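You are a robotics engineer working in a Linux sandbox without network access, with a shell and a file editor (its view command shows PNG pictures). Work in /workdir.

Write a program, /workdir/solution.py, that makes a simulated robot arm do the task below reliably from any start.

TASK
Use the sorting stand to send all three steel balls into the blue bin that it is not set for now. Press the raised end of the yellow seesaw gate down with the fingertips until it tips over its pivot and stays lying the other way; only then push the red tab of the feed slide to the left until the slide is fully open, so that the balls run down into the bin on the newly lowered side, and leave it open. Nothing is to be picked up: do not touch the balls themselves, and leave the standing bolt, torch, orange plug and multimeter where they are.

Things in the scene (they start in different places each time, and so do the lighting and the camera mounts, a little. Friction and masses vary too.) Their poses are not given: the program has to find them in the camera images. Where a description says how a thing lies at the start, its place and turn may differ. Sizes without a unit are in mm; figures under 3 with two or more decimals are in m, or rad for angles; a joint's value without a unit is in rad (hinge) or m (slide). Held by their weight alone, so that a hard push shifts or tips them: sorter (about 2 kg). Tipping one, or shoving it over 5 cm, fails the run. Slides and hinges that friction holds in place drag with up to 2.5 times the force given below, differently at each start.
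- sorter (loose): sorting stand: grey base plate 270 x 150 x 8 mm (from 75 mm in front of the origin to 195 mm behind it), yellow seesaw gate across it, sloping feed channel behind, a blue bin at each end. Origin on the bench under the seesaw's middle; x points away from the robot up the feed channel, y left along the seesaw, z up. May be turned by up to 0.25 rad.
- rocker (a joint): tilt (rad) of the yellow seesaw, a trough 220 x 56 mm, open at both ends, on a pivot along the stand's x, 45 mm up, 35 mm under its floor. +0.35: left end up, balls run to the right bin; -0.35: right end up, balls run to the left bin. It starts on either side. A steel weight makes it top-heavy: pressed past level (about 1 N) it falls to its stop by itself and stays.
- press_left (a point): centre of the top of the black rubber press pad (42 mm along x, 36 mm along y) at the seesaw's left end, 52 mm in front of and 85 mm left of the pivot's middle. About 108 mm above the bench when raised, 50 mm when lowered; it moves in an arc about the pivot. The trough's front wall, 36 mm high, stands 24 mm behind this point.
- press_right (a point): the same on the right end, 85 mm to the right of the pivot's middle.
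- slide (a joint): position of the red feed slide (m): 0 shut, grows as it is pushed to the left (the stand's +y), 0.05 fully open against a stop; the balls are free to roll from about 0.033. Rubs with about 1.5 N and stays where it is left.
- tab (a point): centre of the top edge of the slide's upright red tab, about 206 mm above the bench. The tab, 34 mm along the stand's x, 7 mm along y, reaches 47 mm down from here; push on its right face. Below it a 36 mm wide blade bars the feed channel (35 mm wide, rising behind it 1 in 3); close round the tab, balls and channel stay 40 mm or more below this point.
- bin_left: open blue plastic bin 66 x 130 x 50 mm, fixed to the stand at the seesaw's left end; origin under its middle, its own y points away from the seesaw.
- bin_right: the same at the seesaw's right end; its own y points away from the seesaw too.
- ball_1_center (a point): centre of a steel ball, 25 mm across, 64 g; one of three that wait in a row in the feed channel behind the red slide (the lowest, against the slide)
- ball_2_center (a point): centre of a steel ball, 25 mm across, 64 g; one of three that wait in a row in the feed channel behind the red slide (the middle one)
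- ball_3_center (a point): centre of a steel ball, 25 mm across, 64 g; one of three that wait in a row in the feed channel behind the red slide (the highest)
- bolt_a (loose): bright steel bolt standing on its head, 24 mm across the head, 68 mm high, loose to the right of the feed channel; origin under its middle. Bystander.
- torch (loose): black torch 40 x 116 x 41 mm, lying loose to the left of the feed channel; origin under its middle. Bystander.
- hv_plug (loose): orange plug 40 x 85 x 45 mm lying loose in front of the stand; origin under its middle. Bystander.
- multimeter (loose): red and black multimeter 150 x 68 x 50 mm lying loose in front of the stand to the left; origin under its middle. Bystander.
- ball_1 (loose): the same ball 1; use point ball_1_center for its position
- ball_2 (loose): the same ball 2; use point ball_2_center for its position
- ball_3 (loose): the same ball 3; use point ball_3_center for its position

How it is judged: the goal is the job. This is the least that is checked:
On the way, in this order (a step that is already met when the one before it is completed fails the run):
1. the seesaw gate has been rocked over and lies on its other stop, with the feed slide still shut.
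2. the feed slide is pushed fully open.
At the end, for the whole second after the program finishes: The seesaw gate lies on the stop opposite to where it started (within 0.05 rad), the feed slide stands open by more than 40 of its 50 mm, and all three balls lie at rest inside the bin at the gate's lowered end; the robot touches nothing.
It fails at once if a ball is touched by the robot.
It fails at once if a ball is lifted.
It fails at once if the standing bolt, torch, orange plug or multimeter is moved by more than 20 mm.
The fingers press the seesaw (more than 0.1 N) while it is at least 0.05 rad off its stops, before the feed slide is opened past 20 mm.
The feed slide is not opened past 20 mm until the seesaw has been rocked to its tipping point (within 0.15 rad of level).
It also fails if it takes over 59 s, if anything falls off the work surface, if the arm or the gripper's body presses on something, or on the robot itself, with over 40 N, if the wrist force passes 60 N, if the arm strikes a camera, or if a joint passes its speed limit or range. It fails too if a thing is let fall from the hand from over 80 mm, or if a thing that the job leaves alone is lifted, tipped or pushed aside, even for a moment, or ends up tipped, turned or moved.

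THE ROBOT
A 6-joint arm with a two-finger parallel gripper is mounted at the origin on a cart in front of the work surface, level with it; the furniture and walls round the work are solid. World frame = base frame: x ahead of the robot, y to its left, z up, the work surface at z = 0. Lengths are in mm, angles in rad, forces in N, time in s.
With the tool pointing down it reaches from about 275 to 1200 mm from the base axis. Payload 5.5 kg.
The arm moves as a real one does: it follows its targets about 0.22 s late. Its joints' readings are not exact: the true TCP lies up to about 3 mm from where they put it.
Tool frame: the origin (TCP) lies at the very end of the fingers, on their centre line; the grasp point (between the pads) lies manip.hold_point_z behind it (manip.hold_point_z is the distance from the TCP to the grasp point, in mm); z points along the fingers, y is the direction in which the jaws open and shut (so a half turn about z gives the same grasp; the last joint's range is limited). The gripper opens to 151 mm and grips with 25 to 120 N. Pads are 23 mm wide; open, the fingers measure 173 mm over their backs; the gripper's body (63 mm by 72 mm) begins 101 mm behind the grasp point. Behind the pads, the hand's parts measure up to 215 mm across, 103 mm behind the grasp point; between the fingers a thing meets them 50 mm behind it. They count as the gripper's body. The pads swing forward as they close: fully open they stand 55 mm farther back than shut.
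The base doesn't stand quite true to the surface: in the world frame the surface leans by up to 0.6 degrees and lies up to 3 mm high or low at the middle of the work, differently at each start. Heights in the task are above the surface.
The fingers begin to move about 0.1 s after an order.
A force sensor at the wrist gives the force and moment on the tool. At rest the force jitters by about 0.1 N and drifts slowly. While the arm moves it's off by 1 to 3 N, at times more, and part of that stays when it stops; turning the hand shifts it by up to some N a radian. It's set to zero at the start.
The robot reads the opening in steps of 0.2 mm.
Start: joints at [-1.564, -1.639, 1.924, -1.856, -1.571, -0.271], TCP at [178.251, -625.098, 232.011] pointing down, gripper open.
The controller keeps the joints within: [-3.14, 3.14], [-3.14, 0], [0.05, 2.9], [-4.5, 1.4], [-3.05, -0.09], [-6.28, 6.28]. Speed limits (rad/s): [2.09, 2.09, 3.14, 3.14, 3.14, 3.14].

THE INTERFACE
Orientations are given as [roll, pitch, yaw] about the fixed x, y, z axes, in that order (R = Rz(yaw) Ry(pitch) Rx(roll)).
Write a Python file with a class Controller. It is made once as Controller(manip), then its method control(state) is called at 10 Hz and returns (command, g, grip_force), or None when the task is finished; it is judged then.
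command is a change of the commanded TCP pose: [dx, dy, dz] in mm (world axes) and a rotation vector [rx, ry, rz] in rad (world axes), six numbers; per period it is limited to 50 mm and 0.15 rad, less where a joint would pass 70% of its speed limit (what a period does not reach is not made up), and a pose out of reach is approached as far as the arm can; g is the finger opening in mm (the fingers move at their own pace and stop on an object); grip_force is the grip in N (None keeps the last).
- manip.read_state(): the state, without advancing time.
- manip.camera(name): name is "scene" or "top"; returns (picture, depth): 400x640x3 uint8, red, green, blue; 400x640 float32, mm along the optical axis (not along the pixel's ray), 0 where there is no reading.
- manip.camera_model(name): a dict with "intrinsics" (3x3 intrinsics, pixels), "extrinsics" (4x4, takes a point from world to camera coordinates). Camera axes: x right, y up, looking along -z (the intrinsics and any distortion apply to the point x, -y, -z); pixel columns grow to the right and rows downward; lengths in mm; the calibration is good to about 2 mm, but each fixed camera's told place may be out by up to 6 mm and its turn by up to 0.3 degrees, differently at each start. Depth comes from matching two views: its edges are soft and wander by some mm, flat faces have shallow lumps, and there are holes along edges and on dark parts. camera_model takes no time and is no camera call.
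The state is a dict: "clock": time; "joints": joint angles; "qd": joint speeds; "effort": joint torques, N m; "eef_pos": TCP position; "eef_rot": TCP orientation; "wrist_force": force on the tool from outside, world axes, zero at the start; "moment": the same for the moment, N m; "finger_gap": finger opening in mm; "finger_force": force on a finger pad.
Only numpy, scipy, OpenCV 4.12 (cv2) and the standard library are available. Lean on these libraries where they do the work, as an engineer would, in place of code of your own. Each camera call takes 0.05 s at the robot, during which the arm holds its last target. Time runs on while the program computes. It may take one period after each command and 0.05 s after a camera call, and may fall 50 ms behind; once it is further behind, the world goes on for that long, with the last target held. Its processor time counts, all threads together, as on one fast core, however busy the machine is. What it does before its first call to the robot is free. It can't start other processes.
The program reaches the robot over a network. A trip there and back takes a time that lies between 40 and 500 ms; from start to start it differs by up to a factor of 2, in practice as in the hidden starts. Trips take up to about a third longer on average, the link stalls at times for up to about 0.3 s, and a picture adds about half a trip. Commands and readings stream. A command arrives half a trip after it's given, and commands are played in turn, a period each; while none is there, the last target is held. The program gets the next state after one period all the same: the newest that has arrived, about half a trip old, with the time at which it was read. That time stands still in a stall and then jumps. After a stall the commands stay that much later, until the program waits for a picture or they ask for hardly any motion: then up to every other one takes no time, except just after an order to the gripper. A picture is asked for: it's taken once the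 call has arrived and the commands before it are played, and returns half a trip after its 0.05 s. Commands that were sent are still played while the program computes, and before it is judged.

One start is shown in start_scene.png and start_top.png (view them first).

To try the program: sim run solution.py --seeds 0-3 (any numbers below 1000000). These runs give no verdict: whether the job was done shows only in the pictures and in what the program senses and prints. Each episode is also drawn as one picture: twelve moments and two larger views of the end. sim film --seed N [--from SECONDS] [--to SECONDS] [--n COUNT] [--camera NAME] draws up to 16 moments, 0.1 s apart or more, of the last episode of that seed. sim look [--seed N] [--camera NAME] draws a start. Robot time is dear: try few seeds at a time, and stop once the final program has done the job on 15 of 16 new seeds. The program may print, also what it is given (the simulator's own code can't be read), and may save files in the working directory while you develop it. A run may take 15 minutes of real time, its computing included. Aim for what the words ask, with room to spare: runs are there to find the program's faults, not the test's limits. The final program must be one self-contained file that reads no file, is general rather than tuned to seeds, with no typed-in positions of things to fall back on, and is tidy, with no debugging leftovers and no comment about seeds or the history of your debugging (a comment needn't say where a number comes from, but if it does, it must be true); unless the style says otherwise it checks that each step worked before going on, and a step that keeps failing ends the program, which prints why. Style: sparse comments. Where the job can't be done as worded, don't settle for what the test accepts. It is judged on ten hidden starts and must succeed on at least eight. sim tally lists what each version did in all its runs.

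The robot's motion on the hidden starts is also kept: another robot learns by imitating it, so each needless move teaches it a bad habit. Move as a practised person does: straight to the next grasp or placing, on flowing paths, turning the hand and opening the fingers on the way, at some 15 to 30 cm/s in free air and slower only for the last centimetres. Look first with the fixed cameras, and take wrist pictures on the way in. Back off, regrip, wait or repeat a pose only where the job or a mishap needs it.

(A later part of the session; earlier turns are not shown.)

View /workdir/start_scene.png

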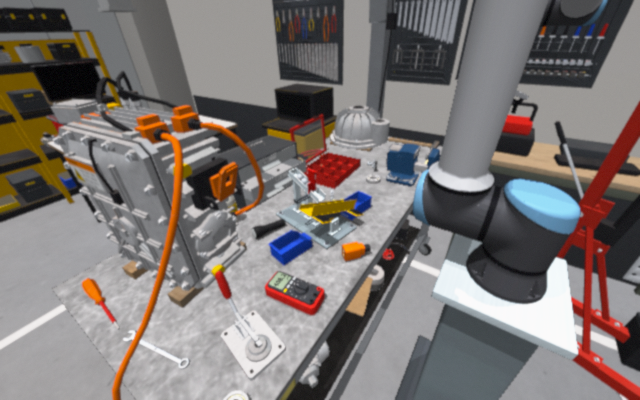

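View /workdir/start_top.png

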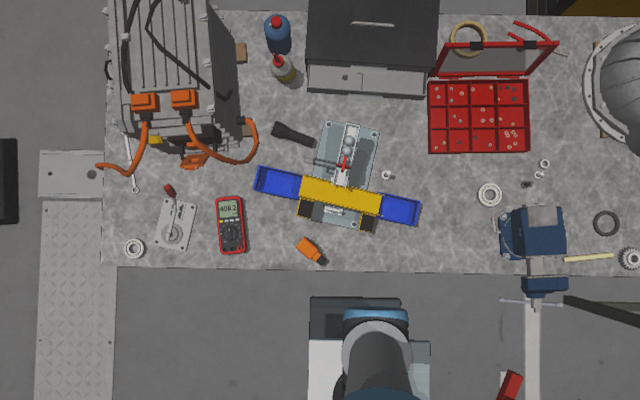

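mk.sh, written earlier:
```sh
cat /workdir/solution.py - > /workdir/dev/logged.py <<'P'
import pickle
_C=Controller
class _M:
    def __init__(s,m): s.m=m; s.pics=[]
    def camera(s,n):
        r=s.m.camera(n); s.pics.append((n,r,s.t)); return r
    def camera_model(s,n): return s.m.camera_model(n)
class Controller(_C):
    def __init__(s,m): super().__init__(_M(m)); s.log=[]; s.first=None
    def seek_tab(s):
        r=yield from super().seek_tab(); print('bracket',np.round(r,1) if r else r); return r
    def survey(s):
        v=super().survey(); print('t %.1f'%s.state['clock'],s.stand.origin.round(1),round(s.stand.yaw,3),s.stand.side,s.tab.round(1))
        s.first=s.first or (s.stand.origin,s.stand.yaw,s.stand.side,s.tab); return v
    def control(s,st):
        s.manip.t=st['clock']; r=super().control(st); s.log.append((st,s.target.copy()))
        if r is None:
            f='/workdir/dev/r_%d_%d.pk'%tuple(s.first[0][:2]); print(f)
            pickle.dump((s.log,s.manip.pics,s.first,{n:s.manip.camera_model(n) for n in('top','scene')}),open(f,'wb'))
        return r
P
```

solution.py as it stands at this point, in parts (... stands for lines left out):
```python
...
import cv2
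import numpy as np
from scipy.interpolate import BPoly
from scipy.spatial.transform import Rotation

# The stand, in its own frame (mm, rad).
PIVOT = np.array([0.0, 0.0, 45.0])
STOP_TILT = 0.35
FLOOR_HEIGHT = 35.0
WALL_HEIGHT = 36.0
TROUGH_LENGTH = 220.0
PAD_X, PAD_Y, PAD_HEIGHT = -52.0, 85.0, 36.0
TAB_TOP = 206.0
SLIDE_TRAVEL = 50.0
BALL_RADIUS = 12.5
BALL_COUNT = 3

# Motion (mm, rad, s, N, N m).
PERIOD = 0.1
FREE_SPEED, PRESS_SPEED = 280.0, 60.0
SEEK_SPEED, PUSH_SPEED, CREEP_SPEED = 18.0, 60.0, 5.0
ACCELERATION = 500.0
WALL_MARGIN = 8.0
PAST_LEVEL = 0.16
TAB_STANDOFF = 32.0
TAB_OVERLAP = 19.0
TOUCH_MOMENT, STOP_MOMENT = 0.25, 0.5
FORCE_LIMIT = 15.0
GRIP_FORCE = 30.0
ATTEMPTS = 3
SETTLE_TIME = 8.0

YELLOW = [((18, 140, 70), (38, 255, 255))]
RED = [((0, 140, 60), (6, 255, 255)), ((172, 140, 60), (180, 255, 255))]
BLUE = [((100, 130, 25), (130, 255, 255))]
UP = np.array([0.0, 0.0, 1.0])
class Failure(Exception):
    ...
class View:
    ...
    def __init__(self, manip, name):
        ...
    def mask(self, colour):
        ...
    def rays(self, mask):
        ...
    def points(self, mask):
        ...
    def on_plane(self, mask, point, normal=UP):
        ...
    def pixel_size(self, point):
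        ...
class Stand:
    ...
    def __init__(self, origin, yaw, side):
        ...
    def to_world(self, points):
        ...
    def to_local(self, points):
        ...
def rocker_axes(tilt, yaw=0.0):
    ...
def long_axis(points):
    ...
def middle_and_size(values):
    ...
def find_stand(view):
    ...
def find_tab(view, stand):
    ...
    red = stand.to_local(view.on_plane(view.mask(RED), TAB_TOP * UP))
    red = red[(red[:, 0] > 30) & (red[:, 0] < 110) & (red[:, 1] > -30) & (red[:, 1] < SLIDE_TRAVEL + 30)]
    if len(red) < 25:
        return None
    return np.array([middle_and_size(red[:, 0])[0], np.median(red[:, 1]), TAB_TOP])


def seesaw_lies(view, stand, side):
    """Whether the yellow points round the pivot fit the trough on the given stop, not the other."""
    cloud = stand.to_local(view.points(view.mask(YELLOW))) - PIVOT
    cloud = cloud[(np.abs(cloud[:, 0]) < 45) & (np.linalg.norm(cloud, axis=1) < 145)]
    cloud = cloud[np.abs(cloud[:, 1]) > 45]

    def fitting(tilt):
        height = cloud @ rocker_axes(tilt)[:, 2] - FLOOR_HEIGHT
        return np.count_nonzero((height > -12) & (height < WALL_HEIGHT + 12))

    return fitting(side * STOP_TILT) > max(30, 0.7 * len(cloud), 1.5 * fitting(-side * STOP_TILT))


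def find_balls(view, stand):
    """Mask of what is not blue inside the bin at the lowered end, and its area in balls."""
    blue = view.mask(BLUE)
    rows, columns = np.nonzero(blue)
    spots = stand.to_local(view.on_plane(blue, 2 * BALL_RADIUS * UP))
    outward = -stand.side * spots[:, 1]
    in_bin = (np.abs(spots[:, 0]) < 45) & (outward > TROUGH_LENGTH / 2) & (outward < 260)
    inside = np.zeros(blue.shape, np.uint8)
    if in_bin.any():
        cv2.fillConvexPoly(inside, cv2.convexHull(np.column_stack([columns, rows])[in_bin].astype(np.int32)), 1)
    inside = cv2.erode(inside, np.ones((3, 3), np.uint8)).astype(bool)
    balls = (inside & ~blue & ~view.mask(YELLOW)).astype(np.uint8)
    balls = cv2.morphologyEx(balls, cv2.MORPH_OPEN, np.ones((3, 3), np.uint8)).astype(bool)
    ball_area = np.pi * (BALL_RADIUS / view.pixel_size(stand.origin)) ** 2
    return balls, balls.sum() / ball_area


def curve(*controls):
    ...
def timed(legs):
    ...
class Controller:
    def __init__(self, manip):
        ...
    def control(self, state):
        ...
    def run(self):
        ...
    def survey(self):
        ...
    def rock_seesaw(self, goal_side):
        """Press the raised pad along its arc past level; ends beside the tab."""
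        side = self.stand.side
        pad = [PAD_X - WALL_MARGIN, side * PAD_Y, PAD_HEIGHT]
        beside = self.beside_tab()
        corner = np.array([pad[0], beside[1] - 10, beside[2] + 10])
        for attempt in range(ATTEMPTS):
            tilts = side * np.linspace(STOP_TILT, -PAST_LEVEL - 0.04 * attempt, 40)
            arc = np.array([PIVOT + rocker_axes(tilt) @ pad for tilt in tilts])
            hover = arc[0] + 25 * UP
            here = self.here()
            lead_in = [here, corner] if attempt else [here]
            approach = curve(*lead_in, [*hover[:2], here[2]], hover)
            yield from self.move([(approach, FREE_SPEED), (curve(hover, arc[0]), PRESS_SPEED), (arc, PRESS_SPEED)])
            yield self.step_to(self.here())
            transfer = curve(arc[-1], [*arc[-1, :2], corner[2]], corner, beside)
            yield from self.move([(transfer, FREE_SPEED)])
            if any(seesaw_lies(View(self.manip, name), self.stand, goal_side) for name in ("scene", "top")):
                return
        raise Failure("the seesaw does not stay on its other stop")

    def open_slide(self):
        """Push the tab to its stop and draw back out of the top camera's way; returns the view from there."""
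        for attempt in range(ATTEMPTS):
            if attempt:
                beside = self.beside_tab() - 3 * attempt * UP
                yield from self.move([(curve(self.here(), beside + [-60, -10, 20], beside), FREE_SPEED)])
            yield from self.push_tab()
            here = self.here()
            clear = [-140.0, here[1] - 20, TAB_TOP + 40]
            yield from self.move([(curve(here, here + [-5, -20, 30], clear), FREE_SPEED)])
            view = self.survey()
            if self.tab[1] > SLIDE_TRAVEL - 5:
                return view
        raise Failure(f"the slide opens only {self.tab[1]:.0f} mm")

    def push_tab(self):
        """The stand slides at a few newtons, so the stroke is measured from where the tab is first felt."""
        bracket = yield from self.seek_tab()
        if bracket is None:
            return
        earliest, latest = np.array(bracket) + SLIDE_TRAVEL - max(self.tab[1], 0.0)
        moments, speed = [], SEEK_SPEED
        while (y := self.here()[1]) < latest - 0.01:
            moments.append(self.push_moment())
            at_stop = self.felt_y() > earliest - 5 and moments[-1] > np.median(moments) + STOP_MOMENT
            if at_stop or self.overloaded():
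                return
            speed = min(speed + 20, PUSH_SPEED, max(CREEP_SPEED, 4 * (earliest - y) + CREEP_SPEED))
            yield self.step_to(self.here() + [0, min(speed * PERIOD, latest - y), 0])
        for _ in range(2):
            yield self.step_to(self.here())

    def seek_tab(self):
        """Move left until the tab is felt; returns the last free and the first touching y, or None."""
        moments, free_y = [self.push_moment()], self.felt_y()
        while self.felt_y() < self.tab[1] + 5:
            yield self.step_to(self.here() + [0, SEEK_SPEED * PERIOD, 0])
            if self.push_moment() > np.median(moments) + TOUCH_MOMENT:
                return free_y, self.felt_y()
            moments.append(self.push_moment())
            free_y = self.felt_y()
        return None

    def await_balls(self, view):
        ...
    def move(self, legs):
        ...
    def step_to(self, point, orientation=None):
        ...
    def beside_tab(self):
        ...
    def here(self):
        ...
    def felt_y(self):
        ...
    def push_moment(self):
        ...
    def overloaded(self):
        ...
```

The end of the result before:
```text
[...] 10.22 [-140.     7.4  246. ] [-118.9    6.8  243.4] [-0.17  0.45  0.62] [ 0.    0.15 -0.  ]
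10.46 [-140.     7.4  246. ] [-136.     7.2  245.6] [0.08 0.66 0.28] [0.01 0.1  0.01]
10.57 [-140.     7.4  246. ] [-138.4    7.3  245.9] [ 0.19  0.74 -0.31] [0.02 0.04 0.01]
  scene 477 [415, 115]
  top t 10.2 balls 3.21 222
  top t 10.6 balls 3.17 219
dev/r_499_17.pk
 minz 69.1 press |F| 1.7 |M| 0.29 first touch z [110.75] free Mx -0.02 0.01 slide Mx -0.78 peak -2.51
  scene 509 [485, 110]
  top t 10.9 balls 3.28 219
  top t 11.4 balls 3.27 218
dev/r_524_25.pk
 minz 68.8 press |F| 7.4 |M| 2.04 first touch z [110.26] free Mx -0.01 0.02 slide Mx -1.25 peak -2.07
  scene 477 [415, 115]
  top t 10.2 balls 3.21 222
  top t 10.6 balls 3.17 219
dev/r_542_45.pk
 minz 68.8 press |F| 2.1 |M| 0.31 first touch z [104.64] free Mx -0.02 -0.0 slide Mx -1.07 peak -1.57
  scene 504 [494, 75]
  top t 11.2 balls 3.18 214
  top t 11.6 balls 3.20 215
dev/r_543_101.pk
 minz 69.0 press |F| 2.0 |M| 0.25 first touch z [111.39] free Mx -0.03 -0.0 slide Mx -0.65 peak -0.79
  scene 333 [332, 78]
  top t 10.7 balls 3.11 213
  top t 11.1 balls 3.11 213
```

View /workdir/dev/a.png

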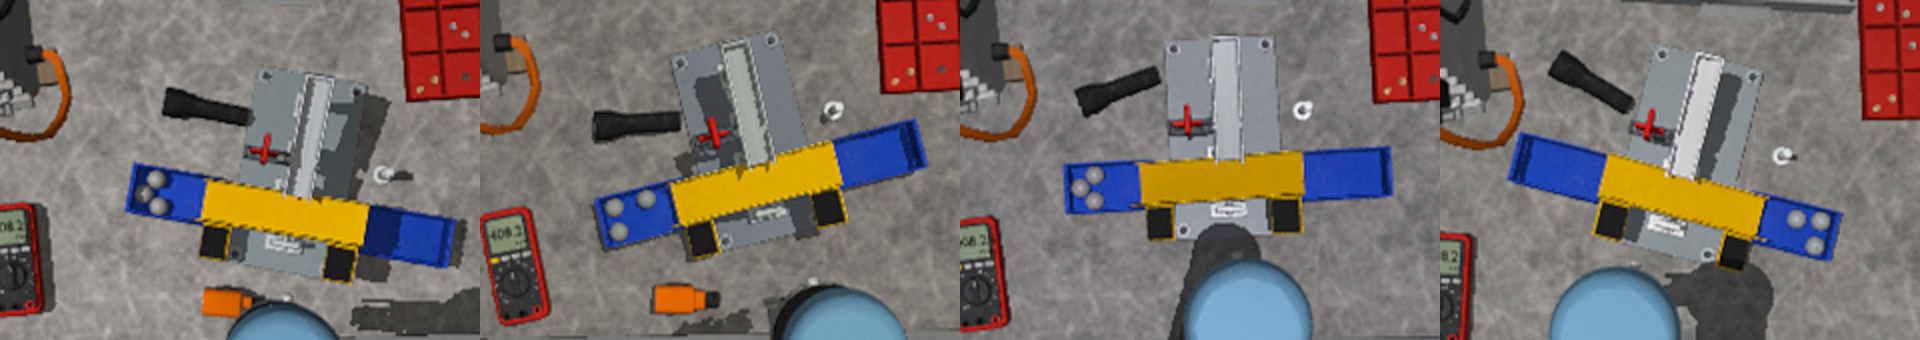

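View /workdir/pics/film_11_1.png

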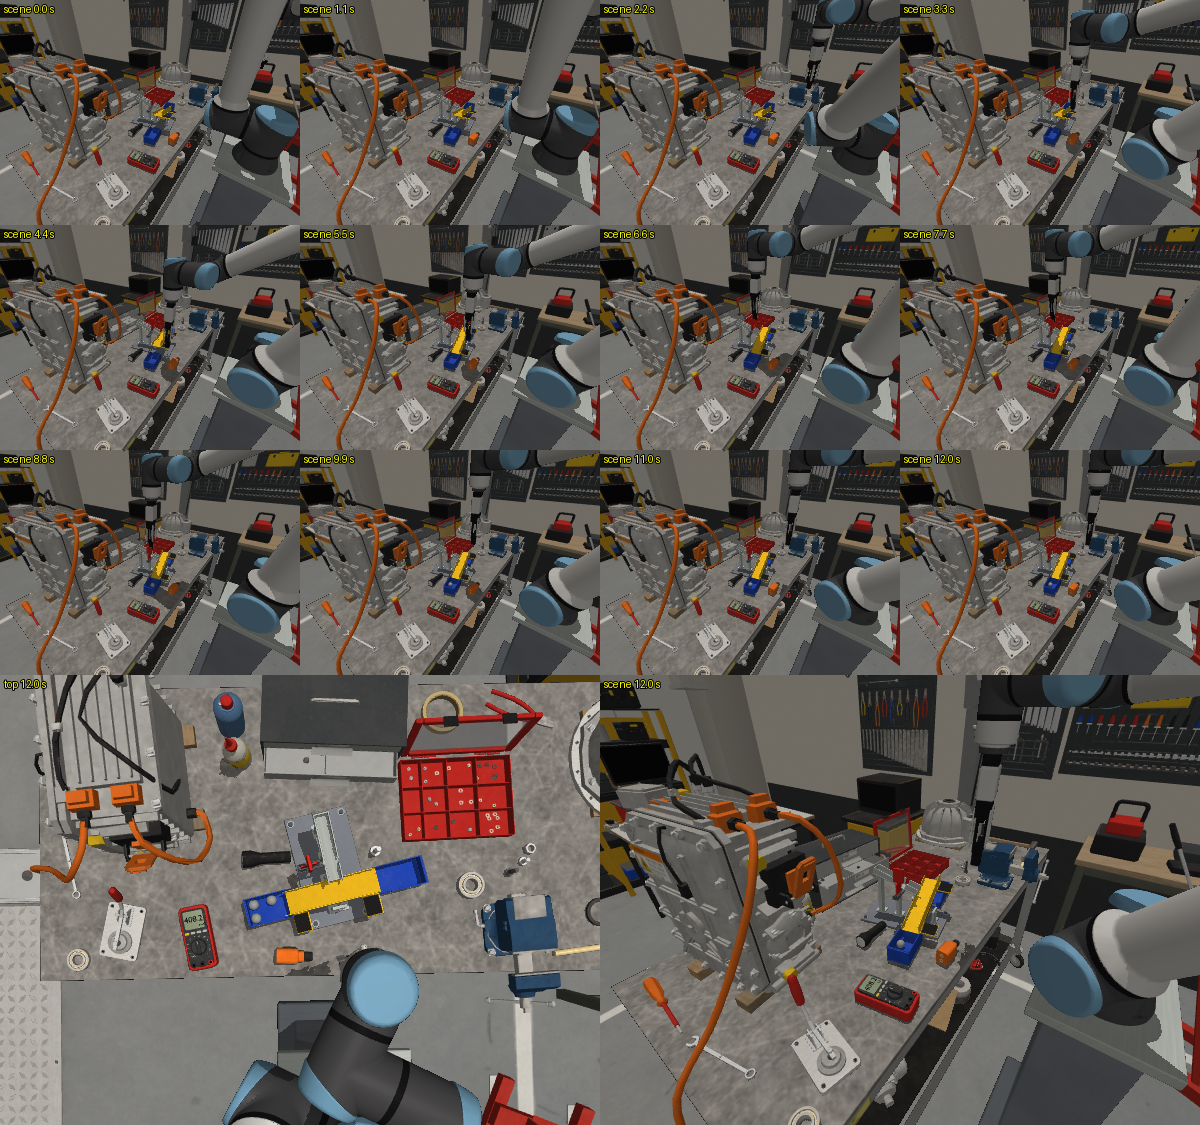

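```bash
cd /workdir; python3 - <<'E'
s=open('solution.py').read()
def R(a,b):
    global s
    assert s.count(a)==1,a
    s=s.replace(a,b)
R("TAB_STANDOFF = 32.0","TAB_STANDOFF = 36.0")
R("TAB_OVERLAP = 19.0\n","TAB_OVERLAP = 19.0\nFINGER_FLEX = 1.0\n")
R("""            hover = arc[0] + 25 * UP
            here = self.here()
            lead_in = [here, corner] if attempt else [here]
            approach = curve(*lead_in, [*hover[:2], here[2]], hover)
""","""            # Arrive along the arc: pressed straight down, the rubber pad can jam by friction.
            back = (arc[0] - arc[1]) / np.linalg.norm(arc[0] - arc[1])
            hover, aim = arc[0] + 28 * back, arc[0] + 45 * back
            here = self.here()
            lead_in = [here, corner] if attempt else [here]
            approach = curve(*lead_in, [*aim[:2], here[2]], aim, hover)
""")
R("max(30, 0.7 * len(cloud), 1.5 * fitting","max(30, 0.5 * len(cloud), 2 * fitting")
R("yield from self.push_tab()","yield from self.push_tab(SLIDE_TRAVEL - (self.tab[1] if attempt else 0.0))")
R("here + [-5, -20, 30], clear","here + [0, -25, 5], clear")
R("def push_tab(self):","def push_tab(self, stroke):")
R("np.array(bracket) + SLIDE_TRAVEL - max(self.tab[1], 0.0)","bracket[0] + stroke, bracket[1] + stroke + FINGER_FLEX")
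R("""        moments, free_y = [self.push_moment()], self.felt_y()
        while self.felt_y() < self.tab[1] + 5:
            yield self.step_to(self.here() + [0, SEEK_SPEED * PERIOD, 0])
            if self.push_moment() >""","""        moments, free_y = [], self.here()[1]
        while free_y < self.tab[1] + 10:
            yield self.step_to(self.here() + [0, SEEK_SPEED * PERIOD, 0])
            if len(moments) > 2 and self.push_moment() >""")
R("max(CREEP_SPEED, 4 * (earliest - y) + CREEP_SPEED))","CREEP_SPEED + 4 * max(earliest - y, 0.0))")
open('solution.py','w').write(s)
E
python3 - <<'E'
import sys,pickle,glob,numpy as np; sys.path.insert(0,'/workdir')
import solution as S
class M:
    def __init__(s,r,m): s.r=r;s.m=m
    def camera(s,n): return s.r
    def camera_model(s,n): return s.m
for f in sorted(glob.glob('/workdir/dev/c*.pkl')):
    d=pickle.load(open(f,'rb')); V={n:S.View(M(d[n][0],d[n+'_m']),n) for n in('top','scene')}
    st=S.find_stand(V['top']); print([(S.seesaw_lies(v,st,st.side),S.seesaw_lies(v,st,-st.side)) for v in V.values()],S.find_balls(V['top'],st)[1])
for f in glob.glob('/workdir/dev/r_*.pk'):
    log,pics,_,Mo=pickle.load(open(f,'rb')); v=[S.View(M(p[1],Mo['top']),'top') for p in pics[-2:]]; st=S.find_stand(v[0]); print((S.find_balls(v[0],st)[0]^S.find_balls(v[1],st)[0]).sum())
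E
rm dev/r_*.pk; sh dev/mk.sh; sim run dev/logged.py --seeds 0-1; sim run dev/logged.py --seeds 6-9;  python3 dev/l2.py q dev/r_*.pk
```

View /workdir/dev/a.png

```text
[(np.True_, np.False_), (np.False_, np.False_)] 0.0
[(np.True_, np.False_), (np.True_, np.False_)] 0.0
[(np.True_, np.False_), (np.True_, np.False_)] 0.0
[(np.True_, np.False_), (np.True_, np.False_)] 0.0
[(np.True_, np.False_), (np.True_, np.False_)] 0.0
[(np.True_, np.False_), (np.True_, np.False_)] 0.0
0
1
3
1
seed 0: ran (12.87 s)
  peaks (forces smoothed over 0.04 s; joint_speed as a share of its limit): {'wrist_N': 6.3, 'joint_speed': 0.33}
  printed:
    t 0.0 [543.7 101.7   0. ] -0.244 -1.0 [ 65.9   0.7 206. ]
    bracket [-13.8 -12. ]
    t 11.0 [544.  103.8   0. ] -0.239 1.0 [ 65.9  48.1 206. ]
    Done: seesaw rocked over, slide open, three balls at rest in the bin.
    /workdir/dev/r_543_101.pk
seed 1: ran (12.4 s)
  peaks (forces smoothed over 0.04 s; joint_speed as a share of its limit): {'wrist_N': 5.37, 'joint_speed': 0.34}
  printed:
    t 0.0 [524.6  25.    0. ] 0.225 1.0 [6.65e+01 2.00e-01 2.06e+02]
    bracket [-24.4 -22.8]
    t 10.6 [524.9  24.2   0. ] 0.224 -1.0 [ 66.9  50.5 206. ]
    Done: seesaw rocked over, slide open, three balls at rest in the bin.
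    /workdir/dev/r_524_25.pk
seed 0 drawn, picture: /workdir/pics/film_13_0.png
seed 1 drawn, picture: /workdir/pics/film_13_1.png
2 run
seed 6: ran (13.29 s)
  peaks (forces smoothed over 0.04 s; joint_speed as a share of its limit): {'wrist_N': 5.72, 'joint_speed': 0.33}
  printed:
    t 0.0 [526.9  -5.8   0. ] -0.063 1.0 [ 66.2   0.5 206. ]
    bracket [-12.1 -10.4]
    t 11.4 [527.2  -6.    0. ] -0.058 -1.0 [ 66.2  51.3 206. ]
    Done: seesaw rocked over, slide open, three balls at rest in the bin.
    /workdir/dev/r_526_-5.pk
seed 7: ran (13.06 s)
  peaks (forces smoothed over 0.04 s; joint_speed as a share of its limit): {'wrist_N': 5.14, 'joint_speed': 0.32}
  printed:
    t 0.0 [554.8  67.    0. ] -0.142 -1.0 [ 64.8   0.3 206. ]
    bracket [-15.4 -13.8]
    t 11.0 [554.7  69.    0. ] -0.127 1.0 [ 65.1  47.2 206. ]
    Done: seesaw rocked over, slide open, three balls at rest in the bin.
    /workdir/dev/r_554_67.pk
seed 8: ran (12.97 s)
  peaks (forces smoothed over 0.04 s; joint_speed as a share of its limit): {'wrist_N': 4.91, 'joint_speed': 0.3}
  printed:
    t 0.0 [509.2  17.6   0. ] 0.142 -1.0 [ 66.9   2.3 206. ]
    bracket [-12.  -10.4]
    t 10.9 [508.7  20.2   0. ] 0.147 1.0 [ 67.4  49.1 206. ]
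    Done: seesaw rocked over, slide open, three balls at rest in the bin.
    /workdir/dev/r_509_17.pk
seed 9: ran (13.42 s)
  peaks (forces smoothed over 0.04 s; joint_speed as a share of its limit): {'wrist_N': 5.32, 'joint_speed': 0.34}
  printed:
    t 0.0 [555.1  95.1   0. ] 0.132 1.0 [ 66.4   0.5 206. ]
    bracket [-16.  -14.3]
    t 11.5 [555.3  94.3   0. ] 0.137 -1.0 [ 66.2  50.8 206. ]
    Done: seesaw rocked over, slide open, three balls at rest in the bin.
    /workdir/dev/r_555_95.pk
seed 6 drawn, picture: /workdir/pics/film_17_6.png
seed 7 drawn, picture: /workdir/pics/film_17_7.png
seed 8 drawn, picture: /workdir/pics/film_17_8.png
seed 9 drawn, picture: /workdir/pics/film_17_9.png
4 run
dev/r_509_17.pk
 minz 70.4 press |F| 1.4 |M| 0.22 first touch z [108.44] free Mx -0.01 0.03 slide Mx -1.15 peak -1.86
  scene 193 [192, 36]
  top t 10.9 balls 3.13 211
  top t 11.5 balls 3.15 212
dev/r_524_25.pk
 minz 68.8 press |F| 1.6 |M| 0.49 first touch z [113.51] free Mx -0.01 0.02 slide Mx -1.26 peak -2.11
  scene 478 [422, 113]
  top t 10.6 balls 3.18 220
  top t 11.0 balls 3.17 219
dev/r_526_-5.pk
 minz 70.2 press |F| 1.4 |M| 0.20 first touch z [106.21] free Mx -0.03 -0.0 slide Mx -1.22 peak -2.18
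  scene 450 [443, 42]
  top t 11.4 balls 3.27 217
  top t 11.8 balls 3.31 220
dev/r_543_101.pk
 minz 69.0 press |F| 1.8 |M| 0.17 first touch z [137.16] free Mx -0.03 -0.01 slide Mx -0.65 peak -2.14
  scene 336 [331, 69]
  top t 11.0 balls 3.17 217
  top t 11.4 balls 3.18 218
dev/r_554_67.pk
 minz 70.5 press |F| 1.6 |M| 0.18 first touch z [134.3] free Mx -0.01 0.02 slide Mx -0.69 peak -1.99
  scene 288 [283, 56]
  top t 11.0 balls 3.08 213
  top t 11.4 balls 3.09 214
dev/r_555_95.pk
 minz 69.1 press |F| 1.4 |M| 0.51 first touch z [110.1] free Mx -0.03 0.01 slide Mx -0.71 peak -2.06
  scene 518 [482, 92]
  top t 11.5 balls 3.20 214
  top t 11.9 balls 3.22 215
```

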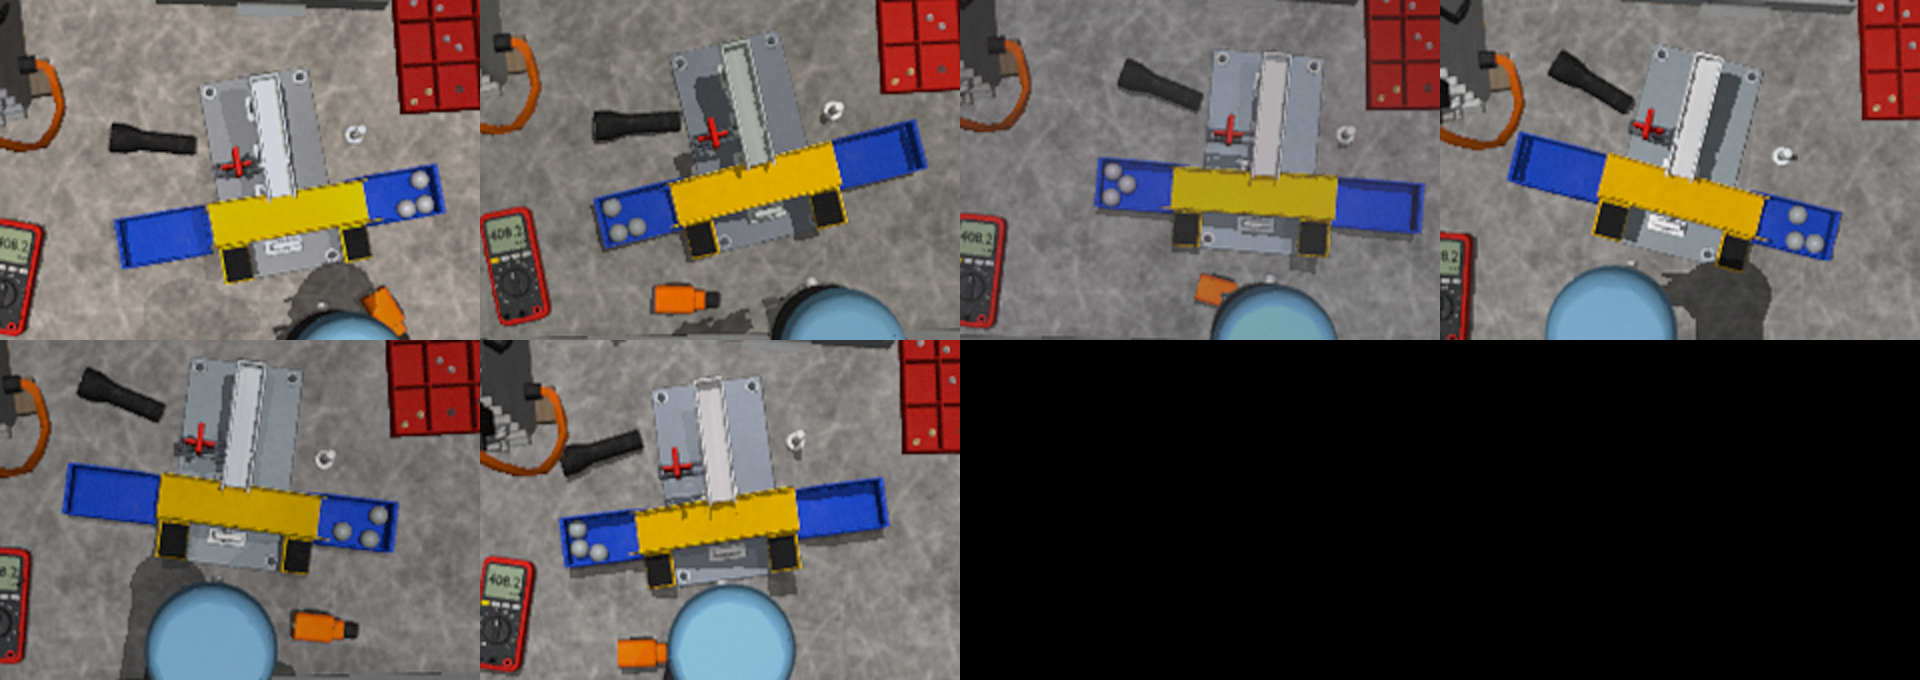

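```bash
cd /workdir; cat > dev/s.py <<'E'
import sys,pickle,glob,numpy as np; sys.path.insert(0,'/workdir')
import solution as S
from scipy.stats import theilslopes
class M:
    def __init__(s,r,m): s.r=r;s.m=m
    def camera(s,n): return s.r
    def camera_model(s,n): return s.m
def t(v,st):
    c=st.to_local(v.points(v.mask(S.YELLOW)))-S.PIVOT
    c=c[(abs(c[:,0])<50)&(np.linalg.norm(c,axis=1)<160)]
    return len(c),round(S.long_axis(c)[0],2),round(np.arctan(theilslopes(c[::4,2],c[::4,1])[0]),2)
for f in sorted(glob.glob('/workdir/dev/c*.pkl')):
    d=pickle.load(open(f,'rb')); V={n:S.View(M(d[n][0],d[n+'_m']),n) for n in('top','scene')}
    st=S.find_stand(V['top']); print(st.side,t(V['scene'],st),t(V['top'],st))
for f in glob.glob('/workdir/dev/r_*.pk'):
    log,pics,(o,y,s,_),Mo=pickle.load(open(f,'rb')); print(-s,t(S.View(M(pics[1][1],Mo['scene']),'s'),S.Stand(o,y,s)))
log,pics,(o,y,s,_),Mo=pickle.load(open('dev/t_543.pk','rb'))
print(-s,t(S.View(M(pics[2][0],Mo['top']),'s'),S.Stand(o,y,s)))
E
python3 dev/s.py
```

```text
1.0 (358, np.float64(0.31), np.float64(0.28)) (1725, np.float64(0.33), np.float64(0.35))
1.0 (420, np.float64(0.29), np.float64(0.28)) (1661, np.float64(0.3), np.float64(0.32))
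-1.0 (982, np.float64(-0.33), np.float64(-0.33)) (1689, np.float64(-0.34), np.float64(-0.35))
1.0 (483, np.float64(0.33), np.float64(0.3)) (1627, np.float64(0.36), np.float64(0.36))
1.0 (543, np.float64(0.32), np.float64(0.29)) (1733, np.float64(0.35), np.float64(0.36))
1.0 (582, np.float64(0.31), np.float64(0.29)) (1646, np.float64(0.33), np.float64(0.34))
1.0 (598, np.float64(0.31), np.float64(0.3))
1.0 (350, np.float64(0.29), np.float64(0.24))
-1.0 (785, np.float64(-0.35), np.float64(-0.35))
1.0 (482, np.float64(0.3), np.float64(0.28))
-1.0 (897, np.float64(-0.36), np.float64(-0.35))
-1.0 (841, np.float64(-0.35), np.float64(-0.35))
1.0 (673, np.float64(0.18), np.float64(0.26))
```

```bash
cd /workdir; python3 - <<'E'
s=open('solution.py').read()
def R(a,b):
    global s
    assert s.count(a)==1,a
    s=s.replace(a,b)
a=s.index("def seesaw_lies");b=s.index("def find_balls")
s=s[:a]+'''def seesaw_tilt(view, stand):
    """The slope of the yellow points round the pivot; 0 if too few are seen."""
    cloud = stand.to_local(view.points(view.mask(YELLOW))) - PIVOT
    cloud = cloud[(np.abs(cloud[:, 0]) < 50) & (np.linalg.norm(cloud, axis=1) < 160)]
    return long_axis(cloud)[0] if len(cloud) > 60 else 0.0


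'''+s[b:]
R("WALL_HEIGHT = 36.0\n","")
R('''any(seesaw_lies(View(self.manip, name), self.stand, goal_side) for name in ("scene", "top")):''','''goal_side * seesaw_tilt(View(self.manip, "scene"), self.stand) > STOP_TILT / 2:''')
R("SLIDE_TRAVEL - 5:","SLIDE_TRAVEL - 6:")
open('solution.py','w').write(s)
E
sh dev/mk.sh
sed -e 's/-PAST_LEVEL - 0.04 \* attempt/(-PAST_LEVEL if attempt else 0.25)/' -e 's/if attempt else 0.0))/if attempt else 25.0))/' dev/logged.py > dev/fault.py; sim run dev/fault.py --seeds 9
```

```text
seed 9: ran (22.74 s)
  peaks (forces smoothed over 0.04 s; joint_speed as a share of its limit): {'wrist_N': 2.39, 'joint_speed': 0.34}
  printed:
    t 0.0 [555.1  95.1   0. ] 0.132 1.0 [ 66.4   0.5 206. ]
    bracket [-15.7 -14. ]
    t 14.8 [555.   93.8   0. ] 0.134 -1.0 [ 65.8  27.7 206. ]
    bracket [12.3 13.6]
    t 20.7 [555.2  94.1   0. ] 0.134 -1.0 [ 66.4  50.7 206. ]
    Done: seesaw rocked over, slide open, three balls at rest in the bin.
    /workdir/dev/r_555_95.pk
seed 9 drawn, picture: /workdir/pics/film_18_9.png
1 run
```

```bash
cd /workdir; sim run solution.py --seeds 100-107 | grep -v drawn
```

```text
seed 100: ran (13.87 s)
  peaks (forces smoothed over 0.04 s; joint_speed as a share of its limit): {'wrist_N': 5.28, 'joint_speed': 0.33}
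  printed:
    Done: seesaw rocked over, slide open, three balls at rest in the bin.
seed 101: ran (12.82 s)
  peaks (forces smoothed over 0.04 s; joint_speed as a share of its limit): {'wrist_N': 5.87, 'joint_speed': 0.3}
  printed:
    Done: seesaw rocked over, slide open, three balls at rest in the bin.
seed 102: ran (13.37 s)
  peaks (forces smoothed over 0.04 s; joint_speed as a share of its limit): {'wrist_N': 5.17, 'joint_speed': 0.31}
  printed:
    Done: seesaw rocked over, slide open, three balls at rest in the bin.
seed 103: ran (12.96 s)
  peaks (forces smoothed over 0.04 s; joint_speed as a share of its limit): {'wrist_N': 4.38, 'joint_speed': 0.37}
  printed:
    Done: seesaw rocked over, slide open, three balls at rest in the bin.
seed 104: ran (13.52 s)
  peaks (forces smoothed over 0.04 s; joint_speed as a share of its limit): {'wrist_N': 5.12, 'joint_speed': 0.33}
  printed:
    Done: seesaw rocked over, slide open, three balls at rest in the bin.
seed 105: ran (12.4 s)
  peaks (forces smoothed over 0.04 s; joint_speed as a share of its limit): {'wrist_N': 5.25, 'joint_speed': 0.29}
  printed:
    Done: seesaw rocked over, slide open, three balls at rest in the bin.
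seed 106: ran (12.62 s)
  peaks (forces smoothed over 0.04 s; joint_speed as a share of its limit): {'wrist_N': 5.73, 'joint_speed': 0.29}
  printed:
    Done: seesaw rocked over, slide open, three balls at rest in the bin.
seed 107: ran (12.82 s)
  peaks (forces smoothed over 0.04 s; joint_speed as a share of its limit): {'wrist_N': 4.35, 'joint_speed': 0.29}
  printed:
    Done: seesaw rocked over, slide open, three balls at rest in the bin.
8 run
```

```bash
cd /workdir; sim run solution.py --seeds 108-115 | grep -v drawn; python3 - <<'E'
import cv2,glob,numpy as np
t=[]
for s in range(100,116):
    im=cv2.imread(sorted(glob.glob(f'pics/film_*_{s}.png'))[-1]); c=cv2.resize(im[790:1000,170:450],None,fx=1.7,fy=1.7,interpolation=cv2.INTER_CUBIC)
    cv2.putText(c,str(s),(5,20),0,.7,(0,255,255),2); t.append(c)
cv2.imwrite('dev/a.png',np.vstack([np.hstack(t[i:i+4]) for i in range(0,16,4)]))
E
sim tally; cat solution.py | sed -n 175,300p
```

View /workdir/dev/a.png

```text
seed 108: ran (13.05 s)
  peaks (forces smoothed over 0.04 s; joint_speed as a share of its limit): {'wrist_N': 5.4, 'joint_speed': 0.31}
  printed:
    Done: seesaw rocked over, slide open, three balls at rest in the bin.
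seed 109: ran (13.84 s)
  peaks (forces smoothed over 0.04 s; joint_speed as a share of its limit): {'wrist_N': 5.12, 'joint_speed': 0.32}
  printed:
    Done: seesaw rocked over, slide open, three balls at rest in the bin.
seed 110: ran (13.41 s)
  peaks (forces smoothed over 0.04 s; joint_speed as a share of its limit): {'wrist_N': 3.92, 'joint_speed': 0.35}
  printed:
    Done: seesaw rocked over, slide open, three balls at rest in the bin.
seed 111: ran (12.89 s)
  peaks (forces smoothed over 0.04 s; joint_speed as a share of its limit): {'wrist_N': 5.02, 'joint_speed': 0.3}
  printed:
    Done: seesaw rocked over, slide open, three balls at rest in the bin.
seed 112: ran (13.11 s)
  peaks (forces smoothed over 0.04 s; joint_speed as a share of its limit): {'wrist_N': 4.29, 'joint_speed': 0.36}
  printed:
    Done: seesaw rocked over, slide open, three balls at rest in the bin.
seed 113: ran (12.51 s)
  peaks (forces smoothed over 0.04 s; joint_speed as a share of its limit): {'wrist_N': 6.09, 'joint_speed': 0.32}
  printed:
    Done: seesaw rocked over, slide open, three balls at rest in the bin.
seed 114: ran (13.06 s)
  peaks (forces smoothed over 0.04 s; joint_speed as a share of its limit): {'wrist_N': 5.29, 'joint_speed': 0.31}
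  printed:
    Done: seesaw rocked over, slide open, three balls at rest in the bin.
seed 115: ran (13.14 s)
  peaks (forces smoothed over 0.04 s; joint_speed as a share of its limit): {'wrist_N': 5.74, 'joint_speed': 0.32}
  printed:
    Done: seesaw rocked over, slide open, three balls at rest in the bin.
8 run
version 1, dev/cap.py: 6 runs, on seeds 0-5; peak wrist force 0 N, highest fall 0 mm, largest shift of a thing to be left alone 0 mm
version 2, dev/t1.py: 1 runs, on seeds 0; peak wrist force 7 N, highest fall 48 mm, largest shift of a thing to be left alone 0 mm
version 3, dev/logged.py: 4 runs, on seeds 0-3; peak wrist force 8 N, highest fall 57 mm, largest shift of a thing to be left alone 0 mm
version 4, dev/logged.py: 6 runs, on seeds 0-1,6-9; peak wrist force 6 N, highest fall 65 mm, largest shift of a thing to be left alone 0 mm
version 5, dev/fault.py: 1 runs, on seeds 9; peak wrist force 2 N, highest fall 72 mm, largest shift of a thing to be left alone 0 mm
version 6, solution.py as it stands: 16 runs, on seeds 100-115; peak wrist force 6 N, highest fall 77 mm, largest shift of a thing to be left alone 0 mm
    speed[-1] = 0.0
    steps = np.linalg.norm(np.diff(points, axis=0), axis=1)
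    way = np.r_[0.0, np.cumsum(steps)]
    gain = 2 * ACCELERATION * way
    speeding_up = np.minimum.accumulate(speed ** 2 - gain) + gain
    slowing_down = np.minimum.accumulate((speed ** 2 + gain)[::-1])[::-1] - gain
    speed = np.sqrt(np.maximum(np.minimum(speeding_up, slowing_down), 0.0))
    times = np.r_[0.0, np.cumsum(2 * steps / (speed[:-1] + speed[1:]))]
    ticks = np.linspace(0, times[-1], int(np.ceil(times[-1] / PERIOD)) + 1)[1:]
    targets = np.column_stack([np.interp(ticks, times, values) for values in points.T])
    return zip(targets, np.interp(ticks, times, way / way[-1]))


class Controller:
    def __init__(self, manip):
        self.manip = manip
        self.state = None
        self.target = None
        self.orientation = None
        self.stand = None
        self.tab = None
        self.script = self.run()

    def control(self, state):
        self.state = state
        try:
            return next(self.script, None)
        except Failure as failure:
            print(f"Stopped: {failure}")
            return None

    def run(self):
        self.target = np.array(self.state["eef_pos"], float)
        self.orientation = Rotation.from_euler("xyz", self.state["eef_rot"])
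        self.survey()
        goal_side = -self.stand.side
        yield from self.rock_seesaw(goal_side)
        view = yield from self.open_slide()
        if self.stand.side != goal_side:
            raise Failure("the seesaw has fallen back")
        yield from self.await_balls(view)
        print("Done: seesaw rocked over, slide open, three balls at rest in the bin.")

    def survey(self):
        for _ in range(ATTEMPTS):
            view = View(self.manip, "top")
            stand = find_stand(view)
            tab = find_tab(view, stand) if stand else None
            if tab is not None:
                self.stand, self.tab = stand, tab
                return view
        raise Failure("the top camera does not show the seesaw on a stop and the red tab")

    def rock_seesaw(self, goal_side):
        """Press the raised pad along its arc past level; ends beside the tab."""
        side = self.stand.side
        pad = [PAD_X - WALL_MARGIN, side * PAD_Y, PAD_HEIGHT]
        beside = self.beside_tab()
        corner = np.array([pad[0], beside[1] - 10, beside[2] + 10])
        for attempt in range(ATTEMPTS):
            tilts = side * np.linspace(STOP_TILT, -PAST_LEVEL - 0.04 * attempt, 40)
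            arc = np.array([PIVOT + rocker_axes(tilt) @ pad for tilt in tilts])
            # Arrive along the arc: pressed straight down, the rubber pad can jam by friction.
            back = (arc[0] - arc[1]) / np.linalg.norm(arc[0] - arc[1])
            hover, aim = arc[0] + 28 * back, arc[0] + 45 * back
            here = self.here()
            lead_in = [here, corner] if attempt else [here]
            approach = curve(*lead_in, [*aim[:2], here[2]], aim, hover)
            yield from self.move([(approach, FREE_SPEED), (curve(hover, arc[0]), PRESS_SPEED), (arc, PRESS_SPEED)])
            yield self.step_to(self.here())
            transfer = curve(arc[-1], [*arc[-1, :2], corner[2]], corner, beside)
            yield from self.move([(transfer, FREE_SPEED)])
            if goal_side * seesaw_tilt(View(self.manip, "scene"), self.stand) > STOP_TILT / 2:
                return
        raise Failure("the seesaw does not stay on its other stop")

    def open_slide(self):
        """Push the tab to its stop and draw back out of the top camera's way; returns the view from there."""
        for attempt in range(ATTEMPTS):
            if attempt:
                beside = self.beside_tab() - 3 * attempt * UP
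                yield from self.move([(curve(self.here(), beside + [-60, -10, 20], beside), FREE_SPEED)])
            yield from self.push_tab(SLIDE_TRAVEL - (self.tab[1] if attempt else 0.0))
            here = self.here()
            clear = [-140.0, here[1] - 20, TAB_TOP + 40]
            yield from self.move([(curve(here, here + [0, -25, 5], clear), FREE_SPEED)])
            view = self.survey()
            if self.tab[1] > SLIDE_TRAVEL - 6:
                return view
        raise Failure(f"the slide opens only {self.tab[1]:.0f} mm")

    def push_tab(self, stroke):
        """The stand slides at a few newtons, so the stroke is measured from where the tab is first felt."""
        bracket = yield from self.seek_tab()
        if bracket is None:
            return
        earliest, latest = bracket[0] + stroke, bracket[1] + stroke + FINGER_FLEX
        moments, speed = [], SEEK_SPEED
        while (y := self.here()[1]) < latest - 0.01:
            moments.append(self.push_moment())
            at_stop = self.felt_y() > earliest - 5 and moments[-1] > np.median(moments) + STOP_MOMENT
            if at_stop or self.overloaded():
                return
            speed = min(speed + 20, PUSH_SPEED, CREEP_SPEED + 4 * max(earliest - y, 0.0))
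            yield self.step_to(self.here() + [0, min(speed * PERIOD, latest - y), 0])
        for _ in range(2):
            yield self.step_to(self.here())

    def seek_tab(self):
        """Move left until the tab is felt; returns the last free and the first touching y, or None."""
        moments, free_y = [], self.here()[1]
        while free_y < self.tab[1] + 10:
            yield self.step_to(self.here() + [0, SEEK_SPEED * PERIOD, 0])
            if len(moments) > 2 and self.push_moment() > np.median(moments) + TOUCH_MOMENT:
                return free_y, self.felt_y()
            moments.append(self.push_moment())
            free_y = self.felt_y()
        return None

    def await_balls(self, view):
        deadline = self.state["clock"] + SETTLE_TIME
        before, _ = find_balls(view, self.stand)
        while True:
            for _ in range(2):
                yield self.step_to(self.here())
            balls, amount = find_balls(View(self.manip, "top"), self.stand)
```

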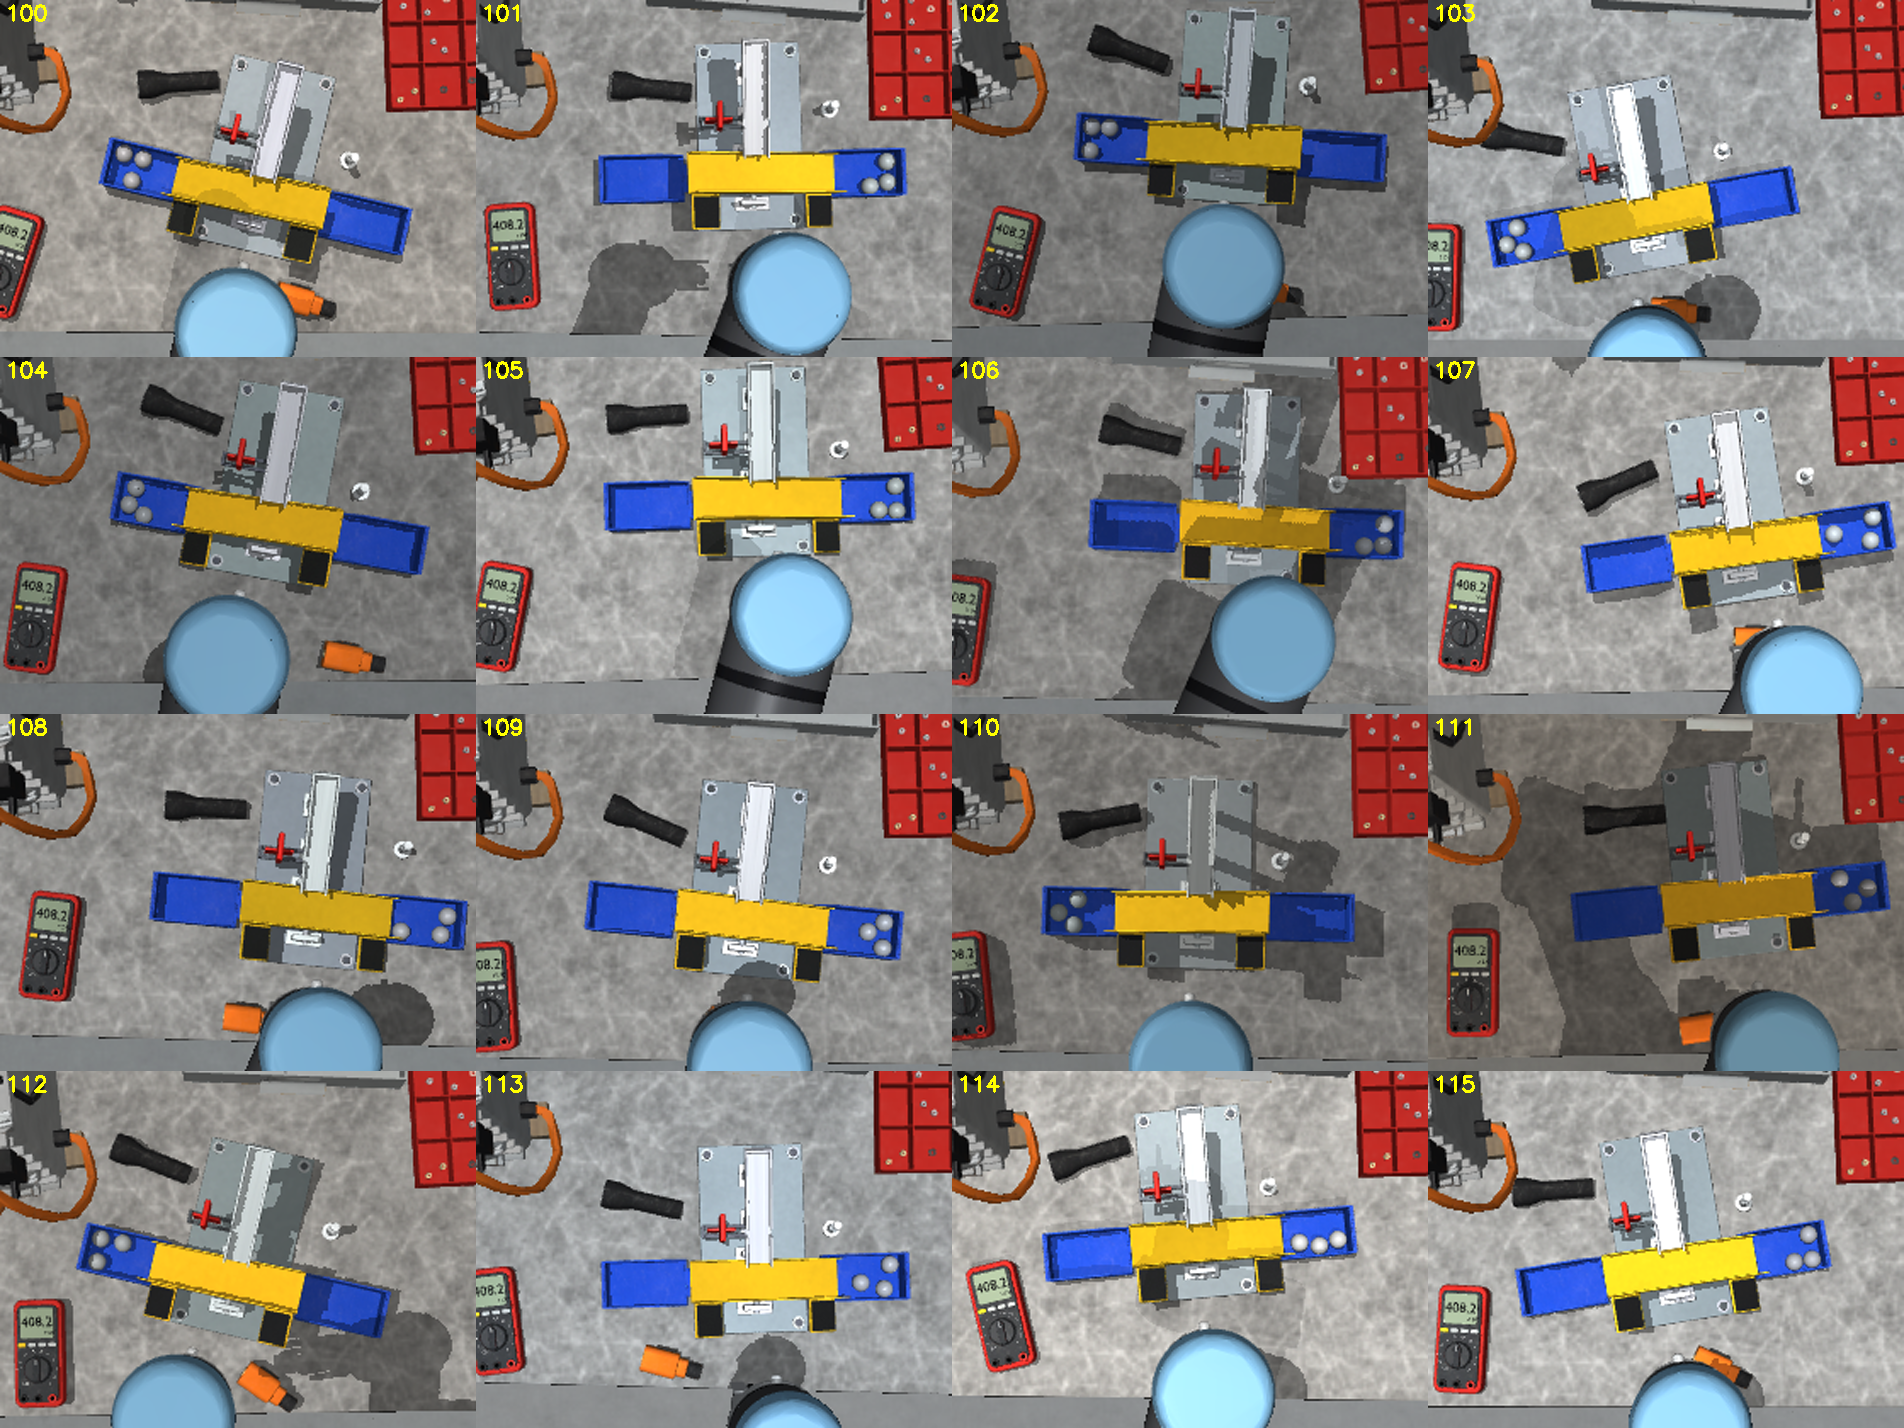

